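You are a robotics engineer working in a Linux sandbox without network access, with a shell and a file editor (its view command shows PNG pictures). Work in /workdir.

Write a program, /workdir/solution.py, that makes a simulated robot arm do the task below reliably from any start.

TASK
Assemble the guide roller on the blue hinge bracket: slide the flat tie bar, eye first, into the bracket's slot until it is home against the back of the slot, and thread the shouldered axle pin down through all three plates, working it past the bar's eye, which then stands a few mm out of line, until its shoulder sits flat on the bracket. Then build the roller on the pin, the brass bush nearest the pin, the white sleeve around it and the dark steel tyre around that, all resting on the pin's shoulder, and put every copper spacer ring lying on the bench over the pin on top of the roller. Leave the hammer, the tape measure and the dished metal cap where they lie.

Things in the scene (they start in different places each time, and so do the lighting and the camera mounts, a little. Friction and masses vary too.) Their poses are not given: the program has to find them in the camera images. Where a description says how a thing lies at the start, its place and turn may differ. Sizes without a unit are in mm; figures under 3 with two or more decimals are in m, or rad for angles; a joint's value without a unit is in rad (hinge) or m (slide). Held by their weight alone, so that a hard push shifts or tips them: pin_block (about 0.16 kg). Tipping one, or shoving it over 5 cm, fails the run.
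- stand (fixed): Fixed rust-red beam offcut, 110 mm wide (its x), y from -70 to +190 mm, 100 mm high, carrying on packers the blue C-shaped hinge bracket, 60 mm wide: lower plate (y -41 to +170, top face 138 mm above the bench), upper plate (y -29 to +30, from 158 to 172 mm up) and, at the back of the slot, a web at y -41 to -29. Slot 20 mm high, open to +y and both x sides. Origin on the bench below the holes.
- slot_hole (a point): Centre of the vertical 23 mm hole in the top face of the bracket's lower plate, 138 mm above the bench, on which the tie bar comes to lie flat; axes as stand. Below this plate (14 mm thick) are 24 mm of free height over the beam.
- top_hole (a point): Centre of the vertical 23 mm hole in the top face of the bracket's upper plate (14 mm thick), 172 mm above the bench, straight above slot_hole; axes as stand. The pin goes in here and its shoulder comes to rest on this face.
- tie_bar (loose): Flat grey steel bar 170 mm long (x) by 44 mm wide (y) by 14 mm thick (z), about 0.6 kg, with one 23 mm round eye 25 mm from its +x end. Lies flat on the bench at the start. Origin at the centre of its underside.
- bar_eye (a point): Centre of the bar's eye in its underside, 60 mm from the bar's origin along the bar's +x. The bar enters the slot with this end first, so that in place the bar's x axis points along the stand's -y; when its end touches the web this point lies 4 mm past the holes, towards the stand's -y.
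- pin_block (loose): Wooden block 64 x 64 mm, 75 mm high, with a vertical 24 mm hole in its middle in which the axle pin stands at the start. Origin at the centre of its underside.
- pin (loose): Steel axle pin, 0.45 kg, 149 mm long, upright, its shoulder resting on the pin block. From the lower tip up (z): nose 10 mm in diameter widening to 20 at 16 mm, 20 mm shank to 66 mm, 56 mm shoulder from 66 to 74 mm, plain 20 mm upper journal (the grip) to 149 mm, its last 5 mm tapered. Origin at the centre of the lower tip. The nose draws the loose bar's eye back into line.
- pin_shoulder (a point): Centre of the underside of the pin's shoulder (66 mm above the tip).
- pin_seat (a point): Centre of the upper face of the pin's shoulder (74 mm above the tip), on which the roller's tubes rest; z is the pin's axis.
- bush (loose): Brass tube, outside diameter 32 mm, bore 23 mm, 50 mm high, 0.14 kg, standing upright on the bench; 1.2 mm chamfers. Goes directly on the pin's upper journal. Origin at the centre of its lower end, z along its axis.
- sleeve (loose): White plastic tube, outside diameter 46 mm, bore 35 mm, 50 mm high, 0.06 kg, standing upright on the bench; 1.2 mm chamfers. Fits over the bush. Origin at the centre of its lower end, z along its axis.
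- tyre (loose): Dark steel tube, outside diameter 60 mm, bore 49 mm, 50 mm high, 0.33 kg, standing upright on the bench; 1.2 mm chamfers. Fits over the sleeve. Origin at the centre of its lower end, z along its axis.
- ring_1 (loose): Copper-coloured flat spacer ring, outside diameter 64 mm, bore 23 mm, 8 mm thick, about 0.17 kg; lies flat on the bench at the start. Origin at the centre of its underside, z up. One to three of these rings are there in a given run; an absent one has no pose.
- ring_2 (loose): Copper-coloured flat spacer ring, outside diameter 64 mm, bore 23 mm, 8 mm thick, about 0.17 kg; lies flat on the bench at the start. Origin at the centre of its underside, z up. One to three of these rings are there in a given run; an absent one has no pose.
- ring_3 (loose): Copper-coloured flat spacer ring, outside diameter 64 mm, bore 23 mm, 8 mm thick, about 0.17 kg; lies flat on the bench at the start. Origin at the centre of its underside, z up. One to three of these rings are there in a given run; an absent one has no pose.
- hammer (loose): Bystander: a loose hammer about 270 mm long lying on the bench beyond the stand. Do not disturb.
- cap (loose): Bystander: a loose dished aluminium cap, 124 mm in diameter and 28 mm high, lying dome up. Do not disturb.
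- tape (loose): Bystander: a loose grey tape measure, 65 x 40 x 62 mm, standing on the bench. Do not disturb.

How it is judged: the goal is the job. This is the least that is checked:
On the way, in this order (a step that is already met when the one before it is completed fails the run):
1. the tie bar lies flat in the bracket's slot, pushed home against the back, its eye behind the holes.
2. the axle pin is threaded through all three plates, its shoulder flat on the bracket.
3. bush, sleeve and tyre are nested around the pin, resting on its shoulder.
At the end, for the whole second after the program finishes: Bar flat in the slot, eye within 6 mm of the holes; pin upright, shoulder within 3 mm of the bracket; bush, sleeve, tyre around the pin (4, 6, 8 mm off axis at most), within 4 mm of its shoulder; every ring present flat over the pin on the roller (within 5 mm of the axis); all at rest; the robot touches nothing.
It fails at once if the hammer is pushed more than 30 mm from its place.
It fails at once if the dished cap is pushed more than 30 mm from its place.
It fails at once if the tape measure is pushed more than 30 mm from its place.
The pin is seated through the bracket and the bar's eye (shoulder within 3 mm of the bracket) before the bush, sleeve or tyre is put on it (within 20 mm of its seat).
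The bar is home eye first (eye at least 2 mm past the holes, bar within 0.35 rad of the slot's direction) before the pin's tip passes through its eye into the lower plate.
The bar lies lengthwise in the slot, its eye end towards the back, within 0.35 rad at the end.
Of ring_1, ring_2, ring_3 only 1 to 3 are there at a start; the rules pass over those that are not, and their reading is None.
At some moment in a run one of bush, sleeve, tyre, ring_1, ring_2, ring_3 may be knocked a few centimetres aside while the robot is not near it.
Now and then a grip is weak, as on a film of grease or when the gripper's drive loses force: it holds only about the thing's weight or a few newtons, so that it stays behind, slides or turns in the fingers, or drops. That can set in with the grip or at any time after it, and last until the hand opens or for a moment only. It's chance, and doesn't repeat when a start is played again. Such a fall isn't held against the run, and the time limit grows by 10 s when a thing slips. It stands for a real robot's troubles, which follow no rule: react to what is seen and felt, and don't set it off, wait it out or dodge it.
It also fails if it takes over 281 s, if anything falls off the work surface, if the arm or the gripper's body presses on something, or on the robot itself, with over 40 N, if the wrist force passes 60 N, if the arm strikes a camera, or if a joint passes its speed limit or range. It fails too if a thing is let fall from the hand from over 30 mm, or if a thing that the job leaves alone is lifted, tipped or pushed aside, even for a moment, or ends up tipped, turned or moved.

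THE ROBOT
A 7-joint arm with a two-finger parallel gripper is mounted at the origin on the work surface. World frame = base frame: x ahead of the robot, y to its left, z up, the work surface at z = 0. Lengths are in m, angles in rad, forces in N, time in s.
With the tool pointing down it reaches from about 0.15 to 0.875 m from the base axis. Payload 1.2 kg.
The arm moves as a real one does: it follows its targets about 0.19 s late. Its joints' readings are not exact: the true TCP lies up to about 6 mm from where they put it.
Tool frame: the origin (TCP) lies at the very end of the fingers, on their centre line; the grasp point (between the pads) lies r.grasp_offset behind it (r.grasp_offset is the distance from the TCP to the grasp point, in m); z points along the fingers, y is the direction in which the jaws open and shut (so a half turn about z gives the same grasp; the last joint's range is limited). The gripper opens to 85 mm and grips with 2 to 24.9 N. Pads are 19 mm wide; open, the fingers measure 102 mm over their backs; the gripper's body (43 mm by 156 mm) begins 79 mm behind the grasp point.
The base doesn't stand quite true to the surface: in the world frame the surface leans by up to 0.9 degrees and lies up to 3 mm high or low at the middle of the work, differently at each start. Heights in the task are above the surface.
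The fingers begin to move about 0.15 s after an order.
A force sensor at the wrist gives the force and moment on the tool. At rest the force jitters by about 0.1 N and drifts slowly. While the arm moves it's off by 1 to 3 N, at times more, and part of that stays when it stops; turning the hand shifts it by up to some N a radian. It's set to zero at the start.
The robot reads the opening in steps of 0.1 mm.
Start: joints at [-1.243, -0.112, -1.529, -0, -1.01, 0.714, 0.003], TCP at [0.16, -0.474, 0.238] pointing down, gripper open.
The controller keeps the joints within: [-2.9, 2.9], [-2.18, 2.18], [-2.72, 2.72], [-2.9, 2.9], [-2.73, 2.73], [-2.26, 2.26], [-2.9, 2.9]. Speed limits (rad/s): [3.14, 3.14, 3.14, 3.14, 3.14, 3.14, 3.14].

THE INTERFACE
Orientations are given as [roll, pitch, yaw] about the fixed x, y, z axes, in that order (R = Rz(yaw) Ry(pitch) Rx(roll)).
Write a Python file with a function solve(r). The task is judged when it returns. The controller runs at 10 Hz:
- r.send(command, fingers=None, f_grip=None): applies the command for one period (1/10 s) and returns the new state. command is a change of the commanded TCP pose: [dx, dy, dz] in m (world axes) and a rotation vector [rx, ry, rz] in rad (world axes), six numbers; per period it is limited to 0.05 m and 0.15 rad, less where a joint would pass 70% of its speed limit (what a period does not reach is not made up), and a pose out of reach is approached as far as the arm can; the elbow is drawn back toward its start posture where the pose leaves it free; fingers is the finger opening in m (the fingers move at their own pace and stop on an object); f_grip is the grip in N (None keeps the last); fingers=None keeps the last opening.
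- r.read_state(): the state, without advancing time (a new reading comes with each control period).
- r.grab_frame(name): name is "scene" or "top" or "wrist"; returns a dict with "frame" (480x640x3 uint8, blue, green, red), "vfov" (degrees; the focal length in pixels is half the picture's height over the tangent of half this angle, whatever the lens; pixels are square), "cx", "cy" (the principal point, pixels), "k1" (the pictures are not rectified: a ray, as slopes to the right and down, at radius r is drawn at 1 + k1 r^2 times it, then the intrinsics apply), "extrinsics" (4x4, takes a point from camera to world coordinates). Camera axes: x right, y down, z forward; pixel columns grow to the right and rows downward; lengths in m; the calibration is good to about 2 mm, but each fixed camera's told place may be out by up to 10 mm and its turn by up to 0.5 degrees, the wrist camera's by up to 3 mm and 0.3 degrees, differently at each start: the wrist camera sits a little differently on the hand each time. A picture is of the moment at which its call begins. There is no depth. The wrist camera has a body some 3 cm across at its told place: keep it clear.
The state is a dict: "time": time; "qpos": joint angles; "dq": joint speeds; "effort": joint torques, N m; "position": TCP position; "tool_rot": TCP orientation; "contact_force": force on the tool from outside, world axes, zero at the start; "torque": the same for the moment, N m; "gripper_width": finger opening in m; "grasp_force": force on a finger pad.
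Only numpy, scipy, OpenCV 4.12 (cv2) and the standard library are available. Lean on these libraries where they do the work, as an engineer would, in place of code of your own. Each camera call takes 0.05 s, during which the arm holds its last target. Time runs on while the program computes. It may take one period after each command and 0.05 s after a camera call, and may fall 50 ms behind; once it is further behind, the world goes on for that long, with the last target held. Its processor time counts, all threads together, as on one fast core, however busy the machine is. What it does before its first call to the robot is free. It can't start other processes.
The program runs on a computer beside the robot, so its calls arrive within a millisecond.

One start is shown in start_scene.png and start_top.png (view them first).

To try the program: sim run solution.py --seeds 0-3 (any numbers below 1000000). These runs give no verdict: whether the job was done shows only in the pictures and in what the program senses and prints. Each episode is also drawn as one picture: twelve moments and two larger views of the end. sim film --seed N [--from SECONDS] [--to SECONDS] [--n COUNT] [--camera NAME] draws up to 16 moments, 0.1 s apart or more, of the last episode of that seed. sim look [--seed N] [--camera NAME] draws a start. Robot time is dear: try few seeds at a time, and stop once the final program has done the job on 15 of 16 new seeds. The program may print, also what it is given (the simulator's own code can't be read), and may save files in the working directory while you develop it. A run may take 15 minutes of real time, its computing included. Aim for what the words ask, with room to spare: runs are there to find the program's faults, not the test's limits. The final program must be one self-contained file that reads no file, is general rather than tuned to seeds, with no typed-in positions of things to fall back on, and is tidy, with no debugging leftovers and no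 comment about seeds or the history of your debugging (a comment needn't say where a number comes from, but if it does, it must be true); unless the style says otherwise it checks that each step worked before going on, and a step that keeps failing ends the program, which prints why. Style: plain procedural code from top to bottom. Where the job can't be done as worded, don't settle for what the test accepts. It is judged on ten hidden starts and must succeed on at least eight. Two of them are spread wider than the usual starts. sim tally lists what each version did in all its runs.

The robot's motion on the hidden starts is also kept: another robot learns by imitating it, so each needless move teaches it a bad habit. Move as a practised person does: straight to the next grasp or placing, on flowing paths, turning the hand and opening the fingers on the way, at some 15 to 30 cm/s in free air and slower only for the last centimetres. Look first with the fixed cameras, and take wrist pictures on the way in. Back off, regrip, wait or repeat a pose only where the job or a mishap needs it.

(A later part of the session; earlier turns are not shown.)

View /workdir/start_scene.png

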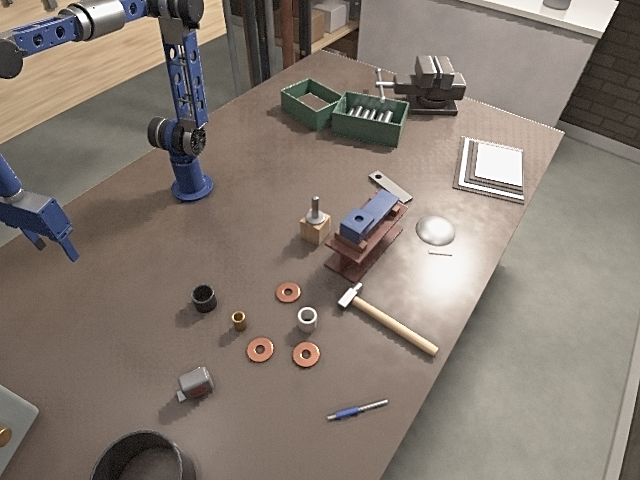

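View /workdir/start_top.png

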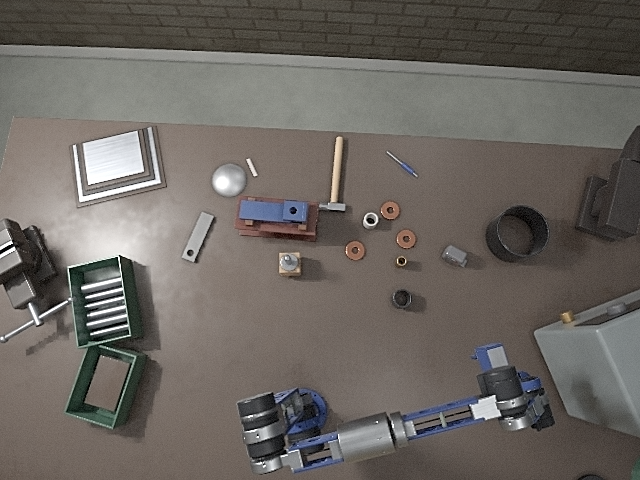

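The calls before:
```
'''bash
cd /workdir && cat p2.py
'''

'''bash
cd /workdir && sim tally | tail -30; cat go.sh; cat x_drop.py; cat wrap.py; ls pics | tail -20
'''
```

```text


# ---------------------------------------------------------------- keeping clear

def box_points(pose, x0, x1, half, top):
    """Points about 10 mm apart over the top of a box (mm) standing at a pose."""
    x, y = np.meshgrid(np.linspace(x0, x1, int((x1 - x0) / 10) + 2), np.linspace(-half, half, int(half / 5) + 2))
    return placed(np.c_[x.ravel(), y.ravel(), np.full(x.size, top)] / 1000, pose)


def obstacles(job, apart_from=None):
    """Points on the tops of everything that stands on the bench."""
    stand = job.stand.pose
    points = [np.c_[job.clutter + job.top_shift, np.full(len(job.clutter), 0.065)],
              box_points(stand, -190, 70, 55, 124), box_points(stand, -170, 41, 30, 152),
              box_points(stand, -30, 41, 30, 172), circle(45, 75)[:, :3] + job.block]
    for thing in job.things:
        if thing is apart_from or thing is job.held:
            continue
        if thing.kind == "bar":
            points.append(box_points(thing.pose, -85, 85, 22, 14))
        elif thing.kind == "pin":
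            points += [placed(circle(radius, z, count=24), thing.pose) for radius, z in ((10, 83), (28, 8))]
        else:
            top = 8 if thing.kind == "ring" else 50
            points.append(placed(circle(WIDTH[thing.kind] * 500, top, count=24), thing.pose))
    return np.vstack(points)


def hand_boxes(opening, pitch=0.0):
    """Fingertips, fingers, body, camera and wrist, each as centre x, y, half sizes x, y, and height over the TCP."""
    half = opening * 500
    x, y, half_x, half_y, z = np.array([(0, 0, 10, half + 9, 0), (0, 0, 14, half + 22, 28), (0, 0, 24, 78, 78),
                                        (-65, -16, 22, 18, 130), *((0, 0, 50, 55, z) for z in (150, 210, 270))]).T / 1000
    c, s = np.cos(pitch), np.sin(pitch)
    return np.c_[x * c + (z + 0.025) * s, y, half_x * c + 0.025 * abs(s), half_y, z * c - x * s - half_x * abs(s)]


def box_gaps(boxes, xy, yaw, points):
    """Level distance of every point from every box of a hand at this place and yaw."""
    local = (points[:, :2] - xy) @ rotation(yaw)[:2, :2]
    outside = abs(local - boxes[:, None, :2]) - boxes[:, None, 2:4]
    return np.linalg.norm(np.maximum(outside, 0), axis=2) + np.minimum(outside.max(2), 0)


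def room(boxes, tcp, yaw, points, enough):
    """The hand's least level gap, up to enough, from the points that stand higher than its parts."""
    points = points[abs(points[:, :2] - tcp[:2]).max(1) < 0.36]
    tall = points[:, 2] > tcp[2] + boxes[:, 4:] - 0.006
    return np.min(box_gaps(boxes, tcp[:2], yaw, points)[tall], initial=enough)


def outward_yaw(xy):
    """The hand's yaw at this place with the last joint at zero."""
    return np.pi + np.arctan2(xy[1], xy[0])


def within_twist(yaw, *places):
    return all(abs(yaw - outward_yaw(xy)) < LAST_JOINT for xy in places)


def roomy_yaw(job, thing):
    """The yaw nearest the present one at which the hand has room to grip a round thing."""
    tcp, boxes = thing.pose[:3] + GRIP_Z[thing.kind] * UP, hand_boxes(opening_for(thing))
    points = obstacles(job, thing)
    points = points[np.hypot(*(points[:, :2] - tcp[:2]).T) < 0.14]
    yaws = [yaw for yaw in job.yaw + np.radians(np.arange(-200, 201, 8)) if within_twist(yaw, tcp, job.stand.pose)]
    return min(yaws, key=lambda yaw: abs(yaw - job.yaw) - 250 * room(boxes, tcp, yaw, points, 0.018))


def route(job, end, rise, drop, opening, target, via):
    """Corners [x, y, z, yaw] of the lowest way that rises, arches over everything, and drops to the end."""
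    start, share = np.r_[job.tcp, job.yaw], np.linspace(0, 1, 41)
    way = start + share[:, None] * (end - start)
    if via is not None:
        first, second = np.hypot(*(via - start[:3])[:2]), np.hypot(*(end[:3] - via)[:2])
        way[:, :2] = CubicSpline([0, first / (first + second), 1], [start[:2], via[:2], end[:2]])(share)
    boxes, points = hand_boxes(opening), obstacles(job, target)
    if job.held is not None:
        half_length, half_width, _, bottom = load_box(job)
        boxes = np.vstack([boxes, (0, 0, half_length, half_width, bottom)])
    for corner in way:
        close = points[abs(points[:, :2] - corner[:2]).max(1) < 0.13]
        near = box_gaps(boxes, corner[:2], corner[3], close) < 0.02
        corner[2] = np.max((close[:, 2] - boxes[:, 4:])[near], initial=0.0) + 0.022
        if via is not None and np.hypot(*(corner[:2] - via[:2])) < 0.1:
            corner[2] = max(corner[2], via[2])
    way[0, 2], way[-1, 2] = max(way[0, 2], start[2] + rise), max(way[-1, 2], end[2] + drop)
    crests = [0]
    while crests[-1] < len(way) - 1:
        i = crests[-1]
        crests.append(i + 1 + np.argmax((way[i + 1:, 2] - way[i, 2]) / np.arange(1, len(way) - i)))
    way[:, 2] = np.interp(share, share[crests], way[crests, 2])
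    return np.vstack([start, way, end])


# ---------------------------------------------------------------- moving

def command(job, tcp, yaw=None, pitch=None):
    """Send the arm towards a pose for one period, and make sure that the load is still there."""
    step = tcp - job.tcp
    step *= min(1.0, 0.048 / (np.linalg.norm(step) + 1e-9))
    angles = np.array([job.yaw, job.pitch])
    turn = np.array([job.yaw if yaw is None else yaw, job.pitch if pitch is None else pitch]) - angles
    turn *= min(1.0, 0.145 / (np.linalg.norm(turn) + 1e-9))
    spin = Rotation.from_matrix(rotation(*(angles + turn)) @ rotation(*angles).T).as_rotvec()
    job.state = job.r.send([*step, *spin], fingers=job.opening, f_grip=GRIP)
    job.tcp, (job.yaw, job.pitch) = job.tcp + step, angles + turn
    if job.held is not None and job.state["gripper_width"] < WIDTH[job.held.kind] - 0.006:
        kind, job.held = job.held.kind, None
        raise Mishap(f"the {kind} slipped out of the fingers")


def wait(job, periods):
    for _ in range(periods):
        command(job, job.tcp)


def settle(job):
    """Let the arm come to rest in free air, and make up any part of its commands that a limit cut short."""
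    for _ in range(3):
        wait(job, 4)
        reached = Rotation.from_euler("xyz", job.state["tool_rot"]).as_matrix() @ FLIP[:3, :3]
        miss = job.tcp - job.state["position"]
        spin = Rotation.from_matrix(rotation(job.yaw, job.pitch) @ reached.T).as_rotvec()
        if np.linalg.norm(miss) < 0.004 and np.linalg.norm(spin) < 0.025:
            return
        for _ in range(8):
            job.state = job.r.send([*miss / 8, *spin / 8])


def check_for_collision(job):
    force = job.state["contact_force"]
    if np.linalg.norm(force) > 20:
        command(job, job.state["position"] + 0.008 * force / np.linalg.norm(force))
        wait(job, 4)
        raise Mishap("the hand ran into something")


def time_path(corners, end_speed=0.0):
    """Round off the corners [x, y, z, angles...] and time the path: (times, samples)."""
    legs = np.diff(corners, axis=0)
    marks = np.r_[0, np.cumsum(np.linalg.norm(np.c_[legs[:, :3], 0.1 * legs[:, 3:]], axis=1) + 1e-6)]
    even = np.linspace(0, marks[-1], int(marks[-1] / 0.002) + 4)
    path = np.array([np.interp(even, marks, column) for column in corners.T]).T
    path = np.pad(path, ((30, 30), (0, 0)), mode="reflect", reflect_type="odd")
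    path = gaussian_filter1d(path, 6, axis=0)[30:-30]
    ds = even[1]
    slope = np.gradient(path, ds, axis=0)
    bend = np.linalg.norm(np.gradient(slope[:, :3], ds, axis=0), axis=1)
    twisting = abs(np.gradient(path[:, 3] - outward_yaw(path.T), ds))
    speed = 1 / np.maximum.reduce([np.linalg.norm(slope[:, :3], axis=1) / SPEED, twisting / (1.1 * TURN_RATE),
                                   np.linalg.norm(slope[:, 3:], axis=1) / TURN_RATE,
                                   np.sqrt(bend / (1.5 * ACCEL)), 1 / (0.02 + 6 * even)])
    speed[0], speed[-1] = 0.0, end_speed
    for i in range(1, len(speed)):
        speed[i] = min(speed[i], np.sqrt(speed[i - 1] ** 2 + 2 * ACCEL * ds))
    for i in range(len(speed) - 2, -1, -1):
        speed[i] = min(speed[i], np.sqrt(speed[i + 1] ** 2 + ACCEL * ds))
    return np.r_[0, np.cumsum(2 * ds / (speed[1:] + speed[:-1]))], path


def travel(job, aim, rise, drop, look=None, target=None, end_speed=0.0, opening=None, via=None):
    """Go to aim(), an [x, y, z, yaw] that may improve as look(shot) is shown pictures on the way.

    The fingers take their new opening once clear of the start. The hand does not drop onto a target
    that the wrist camera has not found; if the target has moved, it stops and False is returned.
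    """
    planned, start = aim(), job.tcp.copy()
    width = max(job.state["gripper_width"], opening or 0.0)
    times, path = time_path(route(job, planned, rise, drop, width, target, via), end_speed)
    away = np.hypot(*(path[:, :2] - start[:2]).T)
    steer = np.clip(away / (0.6 * away[-1]), 0, 1) if away[-1] > 0.02 else np.ones(len(path))
    shift, clock, periods = np.zeros(4), 0.0, 0
    while clock < times[-1] or abs(aim() - planned - shift)[:3].max() > 0.001:
        before, left = job.r.read_state()["time"], aim()[:3] - job.tcp
        homing = target is not None and np.hypot(*left[:2]) < 0.2
        if look and np.linalg.norm(left) > (0.015 if homing else 0.03) and (homing or periods % 4 == 3):
            look(wrist_shot(job))
        clock += PERIOD + min(job.r.read_state()["time"] - before, 0.05)
        pose = np.array([np.interp(clock, times, column) for column in path.T])
        if target is not None:
            if np.hypot(*(aim() - planned)[:2]) > 0.03:
                return False
            if not target.sights and np.linalg.norm(pose[:3] - planned[:3]) < 0.04:
                raise Mishap(f"the {target.kind} is not where it was expected")
        if opening is not None and np.interp(clock, times, away) >= min(0.02, 0.5 * away[-1]):
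            job.opening = opening
        shift += np.clip(0.6 * (aim() - planned - shift), -0.012, 0.012)
        pose += shift * np.interp(clock, times, steer)
        command(job, pose[:3], pose[3])
        check_for_collision(job)
        if job.held is not None and job.state["grasp_force"] < 0.85 * GRIP:
            if np.linalg.norm(job.state["position"] - job.gripped_at) < 0.003:
                command(job, job.gripped_at)
                let_go(job)
                raise WeakGrip("the grip gave way before the lift")
        periods += 1
    job.rest_force = job.state["contact_force"]
    return True


def glide(job, *corners):
    """Move through these corners, each [x, y, z] or [x, y, z, yaw, pitch], with no heed to obstacles."""
    here = np.r_[job.tcp, job.yaw, job.pitch]
    times, path = time_path(np.array([here, *(np.r_[corner, here[len(corner):]] for corner in corners)]))
    for clock in np.arange(PERIOD, times[-1] + PERIOD, PERIOD):
        pose = np.array([np.interp(clock, times, column) for column in path.T])
        command(job, pose[:3], *pose[3:])
        check_for_collision(job)


def feed(job, direction, goal, touch, limit, careful=None):
    """Push towards a goal, yielding sideways, until the touch force is felt there or the limit before it.

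    It slows near the goal, and near the careful place where one thing enters another.
    Returns how far short of the goal the hand stopped, and whether it was stopped by force.
    """
    speed = 0.02
    while True:
        position, force = job.state["position"], job.state["contact_force"] - job.rest_force
        resistance, short, ahead = -force @ direction, (goal - position) @ direction, (goal - job.tcp) @ direction
        blocked = resistance > (touch if short < 0.005 else limit)
        if blocked or short < -0.008 or ahead < -0.022:
            command(job, job.tcp + (ahead - short - 0.001) * direction)
            return short, blocked
        speed = min(speed + 0.025, np.clip(3.5 * (ahead - 0.001), 0.014, 0.08))
        if careful is not None:
            entry = (careful - job.tcp) @ direction
            speed = min(speed, 0.035 + 4 * max(entry - 0.003, -entry - 0.010, 0))
        if resistance > 5:
            speed = min(speed, 0.02)
        sideways = (force + resistance * direction) * [1, 1, 0]
        sideways *= max(1 - 2.5 / (np.linalg.norm(sideways) + 1e-9), 0)
        command(job, job.tcp + speed * PERIOD * direction + np.clip(0.0001 * sideways, -0.001, 0.001))


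# ---------------------------------------------------------------- gripping

def load_box(job):
    """The held thing's half length, half width, top and bottom in the hand frame."""
    kind, z = job.held.kind, job.grip[2]
    if kind == "bar":
        return 0.085 + abs(job.grip[0]), 0.022, z + 0.014, z - 0.085 * abs(np.sin(job.grip[4]))
    if kind == "pin":
        return 0.028, 0.028, z + SHOULDER, z - SHANK
    return WIDTH[kind] / 2, WIDTH[kind] / 2, z + (RING_HEIGHT if kind == "ring" else TUBE_HEIGHT), z


def fit_in_hand(job, shot, pose, free, reaches):
    edges = EDGES["pin_top" if job.held is job.pin else job.held.kind]
    return fit_edges(in_hand_frame(shot), edges, pose, free, reaches)


def watch_grip(job, shot):
    """Follow the held thing if it slides or turns in the fingers."""
    free = {"bar": (0, 2, 4), "ring": (0, 4)}.get(job.held.kind, (2,))
    hangs = free == (2,)
    pose, agreement = fit_in_hand(job, shot, job.grip_seen, free, (8, 4, 2))
    if agreement < 0.45:
        slips = np.outer([6, 12, 18], [0, 0, -0.001, 0, 0]) if hangs else np.outer([-3, -1, 1, 3], [0, 0, 0, 0, 0.15])
        fits = [fit_in_hand(job, shot, job.grip_seen + slip, free, (8, 4, 2)) for slip in slips]
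        pose, agreement = max([(pose, agreement + 0.1), *fits], key=lambda fit: fit[1])
    if agreement > 0.45 and (not hangs or job.grip_seen[2] - pose[2] > 0.002):
        job.grip, job.grip_seen = job.grip + pose - job.grip_seen, pose


def opening_for(thing):
    return min(WIDTH[thing.kind] + 0.022, 0.085)


def close_on(job, thing):
    """Close the fingers on a thing, easing up if their tips press on the bench."""
    job.opening = 0.0
    for period in range(15):
        before, pressing = job.state["gripper_width"], job.state["contact_force"][2] - job.rest_force[2] > 2.5
        command(job, job.tcp + max(job.state["position"][2] + 0.0003 - job.tcp[2], 0) * pressing * UP)
        if period >= 2 and abs(job.state["gripper_width"] - before) < 0.0005:
            break
    if abs(job.state["gripper_width"] - WIDTH[thing.kind]) > 0.005:
        raise Mishap(f"the fingers did not close on the {thing.kind}")
    job.held, job.gripped_at = thing, job.state["position"]


def grip(job, thing):
    """Grip an upright thing and measure how it sits in the fingers."""
    close_on(job, thing)
    shot = wrist_shot(job)
    offset = (thing.pose[:3] - shot["hand"][:3, 3]) @ shot["hand"][:3, :3]
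    job.grip = np.array([offset[0], 0.0, offset[2], np.pi * round((thing.pose[3] - job.yaw) / np.pi), 0.0])
    pose, agreement = fit_in_hand(job, shot, job.grip, (0, 1), (6, 3, 2))
    job.grip_seen = pose if agreement > 0.4 else job.grip
    if thing is not job.pin:
        job.grip = job.grip_seen


def tcp_for(job, place, yaw):
< truncated lines 298-407 >
...---------------------------------------------------------- after a slip

def find_on_axis(job, thing, heights):
    """Look for a thing over the bracket's hole, at each of these heights in turn."""
    shot, axis = wrist_shot(job), (job.stand if thing is job.pin else job.pin).pose[:2]
    for z in heights:
        found = measure(shot, thing.kind, np.array([*axis, z, 0, 0]), 0.004)
        if found is not None and np.hypot(*(found[:2] - axis)) < 0.0045 and abs(found[2] - z) < 0.005:
            thing.pose, thing.on_bench = np.r_[found[:2], z, 0, 0], False
            return True
    return False


def find_below(job, thing, near, levels):
    """Look for a thing near a place: upright at one of these levels over the bench, or fallen over."""
    shot, bench = wrist_shot(job), bench_height(job, near)
    yaws = np.radians(np.arange(0, 360, 6)) if thing is job.bar else [0.0]
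    for level in levels:
        guesses = [np.array([*near[:2], bench + level, yaw, 0]) for yaw in yaws]
        if thing is job.bar:
            guesses = [guess for pose in guesses for guess in search_edges(shot, EDGES["bar"], pose, 0.05)]
            guesses = [pose for _, pose in sorted(guesses, key=lambda guess: -guess[0])[:4]]
        for guess in guesses:
            found = measure(shot, thing.kind, guess, 0.006 if thing is job.bar else 0.06)
            if found is not None and not taken_by_twin(job, thing, found):
                if thing is not job.bar or shows_eye(shot, found, level):
                    thing.pose, thing.on_bench = found, level == thing.raised
                    return True
    if thing.kind in FLANKS:
        yaws = np.radians(np.arange(0, 360 if thing is job.pin else 180, 8))
        found = measure_fallen(shot, thing.kind, near, bench, 0.06, yaws)
        if found is not None:
            thing.pose, thing.on_bench = found, True
            return True
    return False


def shows_eye(shot, pose, level):
    """Whether the bar's eye is at the end where this pose has it; on the bracket it may be hidden in the slot."""
    eye, tail = (fit_edges(shot, circle(11.5, 14, x), pose, (0,), (3, 2))[1] for x in (60, -60))
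    return tail < 0.5 if level else eye > tail


def look_from_above(job, xy):
    """Take the empty hand to where the wrist camera has a clear view of a place."""
    yaw = outward_yaw(xy)
    travel(job, lambda: np.r_[xy + 0.05 * heading(yaw)[:2], 0.16, yaw], 0.03, 0.0, opening=0.085)
    settle(job)


def changed_places(job, thing):
    """Where the top camera newly shows something of this thing's colour, likeliest first."""
    aside = np.r_[START_TCP, outward_yaw(START_TCP)]
    travel(job, lambda: aside, 0.03, 0.0, opening=0.085)
    settle(job)
    mix = {"bush": (0, 0, 3), "sleeve": (1, -2, 0), "tyre": (-1, -2, 0), "ring": (0, 3, 0),
           "bar": (0.5, -3, 0), "pin": (0, -3, -3)}[thing.kind]
    now, first = (plan_view(shot, shot["contrast"] @ np.float32(mix), MAP_X, MAP_Y, 0.02)
                  for shot in (fixed_shot(job, "top"), job.first_top))
    score = band(np.minimum(now, now - first), 0, 16)
    places = np.dstack(np.meshgrid(MAP_X, MAP_Y, indexing="ij")).reshape(-1, 2) + job.top_shift
    known = covers("stand", job.stand.pose, places) | (np.hypot(*(places - job.block[:2]).T) < 0.04)
    known |= abs(np.hypot(*places.T) - 0.52) > 0.31
    score[known.reshape(score.shape)] = 0
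    return [xy + job.top_shift for value, xy in peaks(score, MAP_X, MAP_Y, 3) if value > 0.1]


def find_again(job, thing, seat):
    """Find a thing that got away and leave it ready to be picked up. Returns True if it fell into its seat."""
    lost_at = job.state["position"]
    on_high = covers("stand", job.stand.pose, lost_at[None, :2])[0] and lost_at[2] > PLATE_Z
    job.opening, job.way_out = 0.085 if job.tcp[2] > 0.07 else opening_for(thing), 0.0
    height = max(job.tcp[2], seat[2] + 0.1 if on_high else thing.raised + 0.13)
    glide(job, np.r_[job.tcp[:2], height], np.r_[job.tcp[:2], height + 0.1 * abs(job.pitch), job.yaw, 0.0])
    settle(job)
    if on_high and thing is not job.bar and find_on_axis(job, thing, seat[2] + np.arange(0, 0.08, 0.008)):
        return thing.pose[2] == seat[2]
    ledges = {"bar": [PLATE_Z], "ring": [PLATE_Z + 0.024, 0.1]}.get(thing.kind, []) if on_high else []
    if not find_below(job, thing, lost_at, [*ledges, thing.raised]):
        for xy in (*changed_places(job, thing), (thing.pose if thing.home is None else thing.home)[:2]):
            look_from_above(job, xy)
            if find_below(job, thing, xy, [thing.raised]):
                break
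        else:
            raise GiveUp(f"the {thing.kind} got away and is not to be found")
    if not thing.pose[4]:
        return False
    stand_up(job, thing, seat)
    on_axis = thing is job.pin and find_on_axis(job, thing, seat[2] + np.arange(0, 0.08, 0.008))
    return on_axis and thing.pose[2] == seat[2]


def grip_fallen(job, thing, lean):
    """Grip a fallen tube or pin with the hand leaning towards the end that is to be its top."""
    bench, is_pin = bench_height(job, thing.pose), thing is job.pin
    middle = np.array([[0, 0, SHOULDER if is_pin else TUBE_HEIGHT]]) / 2

    def hand_pose(pose):
        tcp = placed(middle + 0.03 * is_pin * UP, pose)[0] - 0.011 * rotation(pose[3], lean)[:, 2]
        twist = np.clip(wrap(pose[3] - outward_yaw(tcp)), -2.9, 2.9)
        return np.r_[tcp[:2], max(tcp[2], bench + 0.008), outward_yaw(tcp) + twist, lean]

    def awkwardness(pose):
        hand = hand_pose(pose)
        gap = room(hand_boxes(opening_for(thing), lean), hand, hand[3], obstacles(job, thing), 0.02)
        return abs(hand[3] - outward_yaw(hand)) - 200 * gap

    if not is_pin:
        end_for_end = np.r_[placed(2 * middle, thing.pose)[0], thing.pose[3] + np.pi, thing.pose[4]]
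        thing.pose = min((thing.pose, end_for_end), key=awkwardness)
    above = hand_pose(thing.pose) + [0, 0, 0.08, 0, 0]
    travel(job, lambda: above[:4] + [0, 0, 0.06, 0], 0.0, 0.0, opening=min(opening_for(thing) + 0.01, 0.085))
    settle(job)
    yaws = thing.pose[3] + np.array([-0.15, 0, 0.15])
    found = measure_fallen(wrist_shot(job), thing.kind, placed(middle, thing.pose)[0], bench, 0.02, yaws)
    if found is None:
        raise Mishap(f"the fallen {thing.kind} has rolled on")
    glide(job, hand_pose(found) + [0, 0, 0.07, 0, 0], hand_pose(found))
    job.rest_force = job.state["contact_force"]
    close_on(job, thing)
    job.grip = np.r_[(found[:3] - job.state["position"]) @ rotation(job.yaw, lean) * [1, 0, 1], 0, found[4] - lean]


def stand_up(job, thing, seat):
    """Stand a fallen tube on a free part of the bench, or a fallen pin in the bracket, by leaning the hand over."""
    is_pin = thing is job.pin
    grip_fallen(job, thing, -0.55)
    pitch, points = -job.grip[4], obstacles(job)
    places = [seat] if is_pin else [radius * heading(bearing) for radius in np.arange(0.40, 0.62, 0.05)
                                    for bearing in np.arange(-0.8, 0.8, 0.1)]

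    def cost(option):
        place, yaw = option
        gap = room(hand_boxes(0.085, pitch), place + 0.03 * is_pin * UP, yaw, points, 0.04)
        return np.hypot(*(place - job.tcp)[:2]) + 0.05 * abs(yaw - job.yaw) - 50 * gap

    # The arm can lean the hand this far only to the side, not towards its base.
    place, yaw = min(((place, outward_yaw(place) + twist) for place in places for twist in (-1.4, -1.1, 1.1, 1.4)),
                     key=cost)
    if not is_pin:
        place = place + bench_height(job, place) * UP
    down = np.r_[place - rotation(yaw, pitch) @ job.grip[:3], yaw, pitch]
    high = seat[2] + 0.15
    glide(job, np.r_[job.tcp[:2], high], np.r_[down[:2], high, yaw, pitch])
    settle(job)
    glide(job, down + [0, 0, 0.01 + SHANK * is_pin, 0, 0])
    wait(job, 2)
    job.rest_force = job.state["contact_force"]
    if is_pin:
        lower_onto_seat(job, seat)
    else:
        feed(job, -UP, down[:3], 3.0, 9.0)
        let_go(job)
    back, above = job.tcp + 0.04 * rotation(yaw, pitch)[:, 2], place[2] + 0.13
    glide(job, back, np.r_[back[:2], above], np.r_[place[:2], above, yaw, 0.0])
    settle(job)
    job.way_out = 0.0


# ---------------------------------------------------------------- the steps

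def bar_yaws(job):
    """The hand's yaws for gripping the bar and at the slot: little turning, and the camera over the eye if it can be."""
    stand, bar = job.stand.pose, job.bar.pose
    options = [(bar[3] + np.pi * k, stand[3] + np.pi * (k + 2 * turns)) for k in range(-4, 5) for turns in range(-3, 4)]
    options = [(a, b) for a, b in options if within_twist(a, bar) and within_twist(b, stand)]
    return min(options, key=lambda o: 0.5 * abs(o[0] - job.yaw) + abs(o[1] - o[0]) + 0.7 * np.cos(o[0] - bar[3]))


def fit_bar(job, bar, seat):
    """Lay the tie bar on the lower plate and slide it into the slot until it is home."""
    stand = job.stand
    if not job.heights:  # the first move swings past the stand, so that the wrist camera sees it and the bench
        first_places = [thing.pose[:2].copy() for thing in (stand, *job.things)]
        via = stand.pose[:3] * [0.85, 0.85, 0] - 0.04 * heading(stand.pose[3]) + (BRACKET_Z + 0.08) * UP
        pick_up(job, bar, lambda: bar_yaws(job)[0], [stand, *job.things[1:]], via)
        align_top_camera(job, first_places)
    else:
        pick_up(job, bar, lambda: bar_yaws(job)[0], [stand])
    turn = min((np.pi * 2 * k - job.grip[3] for k in range(-4, 5)),
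               key=lambda turn: abs(stand.pose[3] + turn - outward_yaw(stand.pose)))

    def on_plate(back):
        """The TCP with the bar lying on the lower plate this far short of home."""
        return tcp_for(job, seat() - back * heading(stand.pose[3]), stand.pose[3] + turn)

    def distance_to_go():
        return (on_plate(0) - job.state["position"]) @ heading(stand.pose[3])

    def look(shot):
        watch_grip(job, shot)
        look_at(job, shot, stand, load_box(job))

    if bar.on_bench or distance_to_go() > 0.065:
        carry(job, lambda: np.r_[on_plate(0.072) + 0.008 * UP, stand.pose[3] + turn], 0.04, 0.03, look)
        if not stand.sights:
            raise Mishap("the wrist camera did not find the bracket")
        if feed(job, -UP, on_plate(0.072), 6.0, 12.0)[0] > 0.006:
            raise Mishap("the bar did not come to lie on the lower plate")
    else:
        glide(job, np.r_[on_plate(distance_to_go()) + 0.002 * UP, stand.pose[3] + turn])
    for _ in range(TRIES):
        _, blocked = feed(job, heading(stand.pose[3]), on_plate(0), 6.0, 12.0, careful=on_plate(0.059))
        watch_grip(job, wrist_shot(job))
        home = blocked and distance_to_go() < 0.003
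        if blocked and not home:
            glide(job, job.tcp - 0.008 * heading(stand.pose[3]))
        let_go(job)
        bar.on_bench = False
        if home:
            return
        print(f"{job.state['time']:.1f} s: the bar is not home yet")
        glide(job, np.r_[bar.pose[:2], on_plate(0)[2]])
        grip(job, bar)
    raise GiveUp("the bar does not slide home")


def entry_height(job, seat):
    """How far over its seat the held thing is when it first meets the bracket or the pin."""
    return SHANK if job.held is job.pin else job.pin.pose[2] + SHOULDER + JOURNAL - seat[2]


def lower_onto_seat(job, seat):
    """Work the held thing down to its seat and let go. Returns whether it was felt to land there."""
    thing, entry, goal = job.held, entry_height(job, seat), tcp_for(job, seat, job.yaw)
    # Heights over the seat: where the thing is likeliest to catch, and below which it has nothing left to catch on.
    catch = {"pin": SHANK - 0.026, "sleeve": TUBE_HEIGHT, "tyre": TUBE_HEIGHT}.get(thing.kind, entry - 0.002)
    through = {"pin": 0.02, "ring": 0.006}.get(thing.kind, 0.03)
    touch, limit = (8.0, 22.0) if thing is job.pin else (3.5, 9.0)
    for nudge in NUDGES:
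        if any(nudge):
            print(f"{job.state['time']:.1f} s: the {thing.kind} caught on the way down")
            glide(job, job.tcp + 0.008 * UP, np.r_[goal[:2] + nudge, job.tcp[2] + 0.008])
        short, blocked = feed(job, -UP, goal, touch, limit, careful=goal + catch * UP)
        if short < through:
            let_go(job)
            thing.pose[2], thing.on_bench = seat[2] + short / 2 * (abs(short) < 0.003), False
            job.way_out = job.pin.pose[2] + SHOULDER + JOURNAL + 0.015 - job.tcp[2]
            return blocked and short < 0.008
    job.way_out = entry + 0.02
    raise Mishap(f"the {thing.kind} keeps catching")


def fit_over_hole(job, thing, seat):
    """Thread the pin through the plates, or put a tube or a ring over the pin, down to its seat."""
    if thing is not job.pin and thing.home is None:
        follow_knocks(job)
    pick_up(job, thing, lambda: roomy_yaw(job, thing))
    yaw, rise = job.yaw, 0.04 + SHANK * (thing is job.pin)
    over = seat() + (entry_height(job, seat()) + 0.003) * UP
    carry(job, lambda: np.r_[tcp_for(job, over, yaw), yaw], rise, 0.025, lambda shot: watch_grip(job, shot))
    if not lower_onto_seat(job, seat()) and not find_on_axis(job, thing, [seat()[2]]):
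        raise Mishap(f"the {thing.kind} was neither felt nor seen on its seat")


def do_step(job, step, thing, seat):
    """Carry out one step, putting mishaps right and trying again."""
    for attempt in range(TRIES + 1):
        try:
            if attempt and job.held is not None:
                if job.pitch:
                    raise GiveUp(f"the {thing.kind} could not be stood up")
                put_back(job)
            elif attempt and find_again(job, thing, seat()):
                return
            return step(job, thing, seat)
        except Mishap as mishap:
            print(f"{job.state['time']:.1f} s: {mishap}")
    raise GiveUp(f"the {thing.kind} could not be fitted in {TRIES + 1} tries")


def solve(r):
    state = r.read_state()
    job = SimpleNamespace(r=r, state=state, tcp=np.array(START_TCP), yaw=state["tool_rot"][2], pitch=0.0,
                          opening=0.085, way_out=0.0, rest_force=np.zeros(3), held=None,
                          camera_shift=np.zeros(3), top_shift=np.zeros(2), heights={})
    try:
        calibrate_wrist_camera(job)
        survey(job)
        stand, (bar, pin, *parts) = job.stand, job.things
        do_step(job, fit_bar, bar, lambda: stand.pose[:3] + PLATE_Z * UP - 0.056 * heading(stand.pose[3]))
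        do_step(job, fit_over_hole, pin, lambda: stand.pose[:3] + BRACKET_Z * UP)
        for tube in parts[:3]:
            do_step(job, fit_over_hole, tube, lambda: pin.pose[:3] + SHOULDER * UP)
        for below, ring in enumerate(parts[3:]):
            height = SHOULDER + TUBE_HEIGHT + below * RING_HEIGHT
            do_step(job, fit_over_hole, ring, lambda: pin.pose[:3] + height * UP)
        glide(job, job.tcp + (job.way_out + 0.02) * UP)
        print(f"Assembled, with {len(parts) - 3} spacer ring(s).")
    except (GiveUp, Mishap) as why:
        print("Stopped:", why)
```

```text
versions 1-1: 2 runs
version 2, probe0.py: 24 runs, on seeds 0-23; peak wrist force 0 N, highest fall 0 mm, largest shift of a thing to be left alone 0 mm
version 3, probe1.py: 1 runs, on seeds 0; peak wrist force 2 N, highest fall 0 mm, largest shift of a thing to be left alone 0 mm
version 4, dev.py: 2 runs, on seeds 0-1; peak wrist force 17 N, highest fall 0 mm, largest shift of a thing to be left alone 0 mm
version 5, dev.py: 1 runs, on seeds 0; peak wrist force 2 N, highest fall 0 mm, largest shift of a thing to be left alone 0 mm
version 6, dev.py: 1 runs, on seeds 0; peak wrist force 10 N, highest fall 0 mm, largest shift of a thing to be left alone 3 mm
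version 7, dev.py: 2 runs, on seeds 0-1; peak wrist force 10 N, highest fall 0 mm, largest shift of a thing to be left alone 5 mm
version 8, dev.py: 2 runs, on seeds 0-1; peak wrist force 10 N, highest fall 0 mm, largest shift of a thing to be left alone 5 mm
version 9, dev.py: 4 runs, on seeds 1-4; peak wrist force 10 N, highest fall 1 mm, largest shift of a thing to be left alone 5 mm
version 10, dev.py: 8 runs, on seeds 5-12; peak wrist force 11 N, highest fall 0 mm, largest shift of a thing to be left alone 7 mm
version 11, dev.py: 1 runs, on seeds 3; peak wrist force 37 N, highest fall 102 mm, largest shift of a thing to be left alone 44 mm
version 12, dev.py: 2 runs, on seeds 3-4; peak wrist force 9 N, highest fall 116 mm, largest shift of a thing to be left alone 4 mm
version 13, dev.py: 2 runs, on seeds 5-6; peak wrist force 12 N, highest fall 126 mm, largest shift of a thing to be left alone 5 mm
The program as it stands hasn't run.
#!/bin/bash
# usage: go.sh seeds [extra file]
cat p1.py p2.py > solution.py; cat solution.py wrap.py $2 > dev.py
sim run dev.py --seeds $1 > o.txt; cat o.txt
python3 - <<'P'
import re,os
for b in open('o.txt').read().split('\nseed '):
    m=re.match(r'(?:seed )?(\d+):.*?KEY (\d+)',b,re.S)
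    if m and os.path.exists(f'd/run_{m[2]}.pkl'): os.rename(f'd/run_{m[2]}.pkl',f'd/r{m[1]}.pkl')
P
# development only: open the fingers in mid-carry once per listed kind
DROPS={'bar':.08,'tyre':.10,'ring':.12}
_cmd=command;_until=[0]
def command(job,*a,**k):
    h=job.held
    if h is not None and not job.pitch and h.kind in DROPS and job.state['position'][2]>DROPS[h.kind]+(.03 if h.kind=='pin' else 0):
        DROPS.pop(h.kind);_until[0]=job.state['time']+.25;print('DROP',h.kind,job.state['time'],job.state['position'])
    return _cmd(job,*a,**k)
def HOOK(s,c,f,g):
    if s.r.read_state()['time']<_until[0]: f=s.r.read_state()['gripper_width']+.004
    return c,f,g


# ---- development recorder
import pickle as _pk, os as _os, traceback as _tb
_solve=solve
class _Rec:
    def __init__(s,r): s.r=r; s.grasp_offset=r.grasp_offset; s.log=[]; s.shots=[]; s.cmd=np.array([*START_TCP,0.]); s.notes=[]; s.fl=[]
    def read_state(s): return s.r.read_state()
    def send(s,c,fingers=None,f_grip=None):
        if 'HOOK' in globals(): c,fingers,f_grip=HOOK(s,c,fingers,f_grip)
        st=s.r.send(c,fingers=fingers,f_grip=f_grip); s.cmd=s.cmd+[c[0],c[1],c[2],c[5]]; s.log.append((s.cmd,fingers,st)); return st
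    def grab_frame(s,n):
        st=s.r.read_state(); f=s.r.grab_frame(n); s.shots.append((n,st,dict(f))); return f
def _spy(name):
    f=globals()[name]
    def g(*a,**k):
        o=f(*a,**k)
        if name=='measure':
            if o is not None: _R.notes.append((_R.read_state()['time'],a[1],np.round(o*1000,1)))
        else: _R.notes.append((_R.read_state()['time'],'hand',np.round(o[0]*1000,1),round(o[1],2)))
        return o
    globals()[name]=g
_feed=feed
def feed(job,d,*a,**k):
    o=_feed(job,d,*a,**k); _R.fl.append('%s%s %.1f%s'%(job.held.kind,'' if d[2] else '>',o[0]*1e3,'' if o[1] else '!')); return o
_mf=measure_fallen
def measure_fallen(*a):
    o=_mf(*a); print('  fallen',round(_R.read_state()['time'],1),o); return o
_spy('measure');_spy('fit_in_hand')
def solve(r):
    global _R
    _R=R=_Rec(r); np.set_printoptions(precision=4,suppress=True)
    try: _solve(R)
    except Exception: _tb.print_exc()
    k=int(abs([f for n,_,f in R.shots if n=='top'][0]['extrinsics'][0,3])*1e7)
    print(' | '.join(R.fl))
    print('KEY',k,'T',R.read_state()['time'])
    for n,st,f in R.shots: f['frame']=cv2.imencode('.jpg',f['frame'],[1,95])[1]
    _pk.dump((R.log,R.shots,R.notes),open('/workdir/d/run_%d.pkl'%k,'wb'))
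    weak=[(round(s['time'],1),round(s['grasp_force'],1),round(s['gripper_width']*1e3,1)) for (c,f,s),(_,f0,s0) in zip(R.log[7:],R.log) if f==0 and f0==0 and s['grasp_force']<20]
    if weak: print('WEAK',weak[:12],len(weak))
film_47_11.png
film_47_12.png
film_47_5.png
film_47_6.png
film_47_7.png
film_47_8.png
film_47_9.png
film_48_3.png
film_50_3.png
film_50_4.png
film_52_5.png
film_52_6.png
look_1.png
look_2.png
look_3.png
look_4.png
look_5.png
look_6.png
look_7.png
part_0_3.png
```

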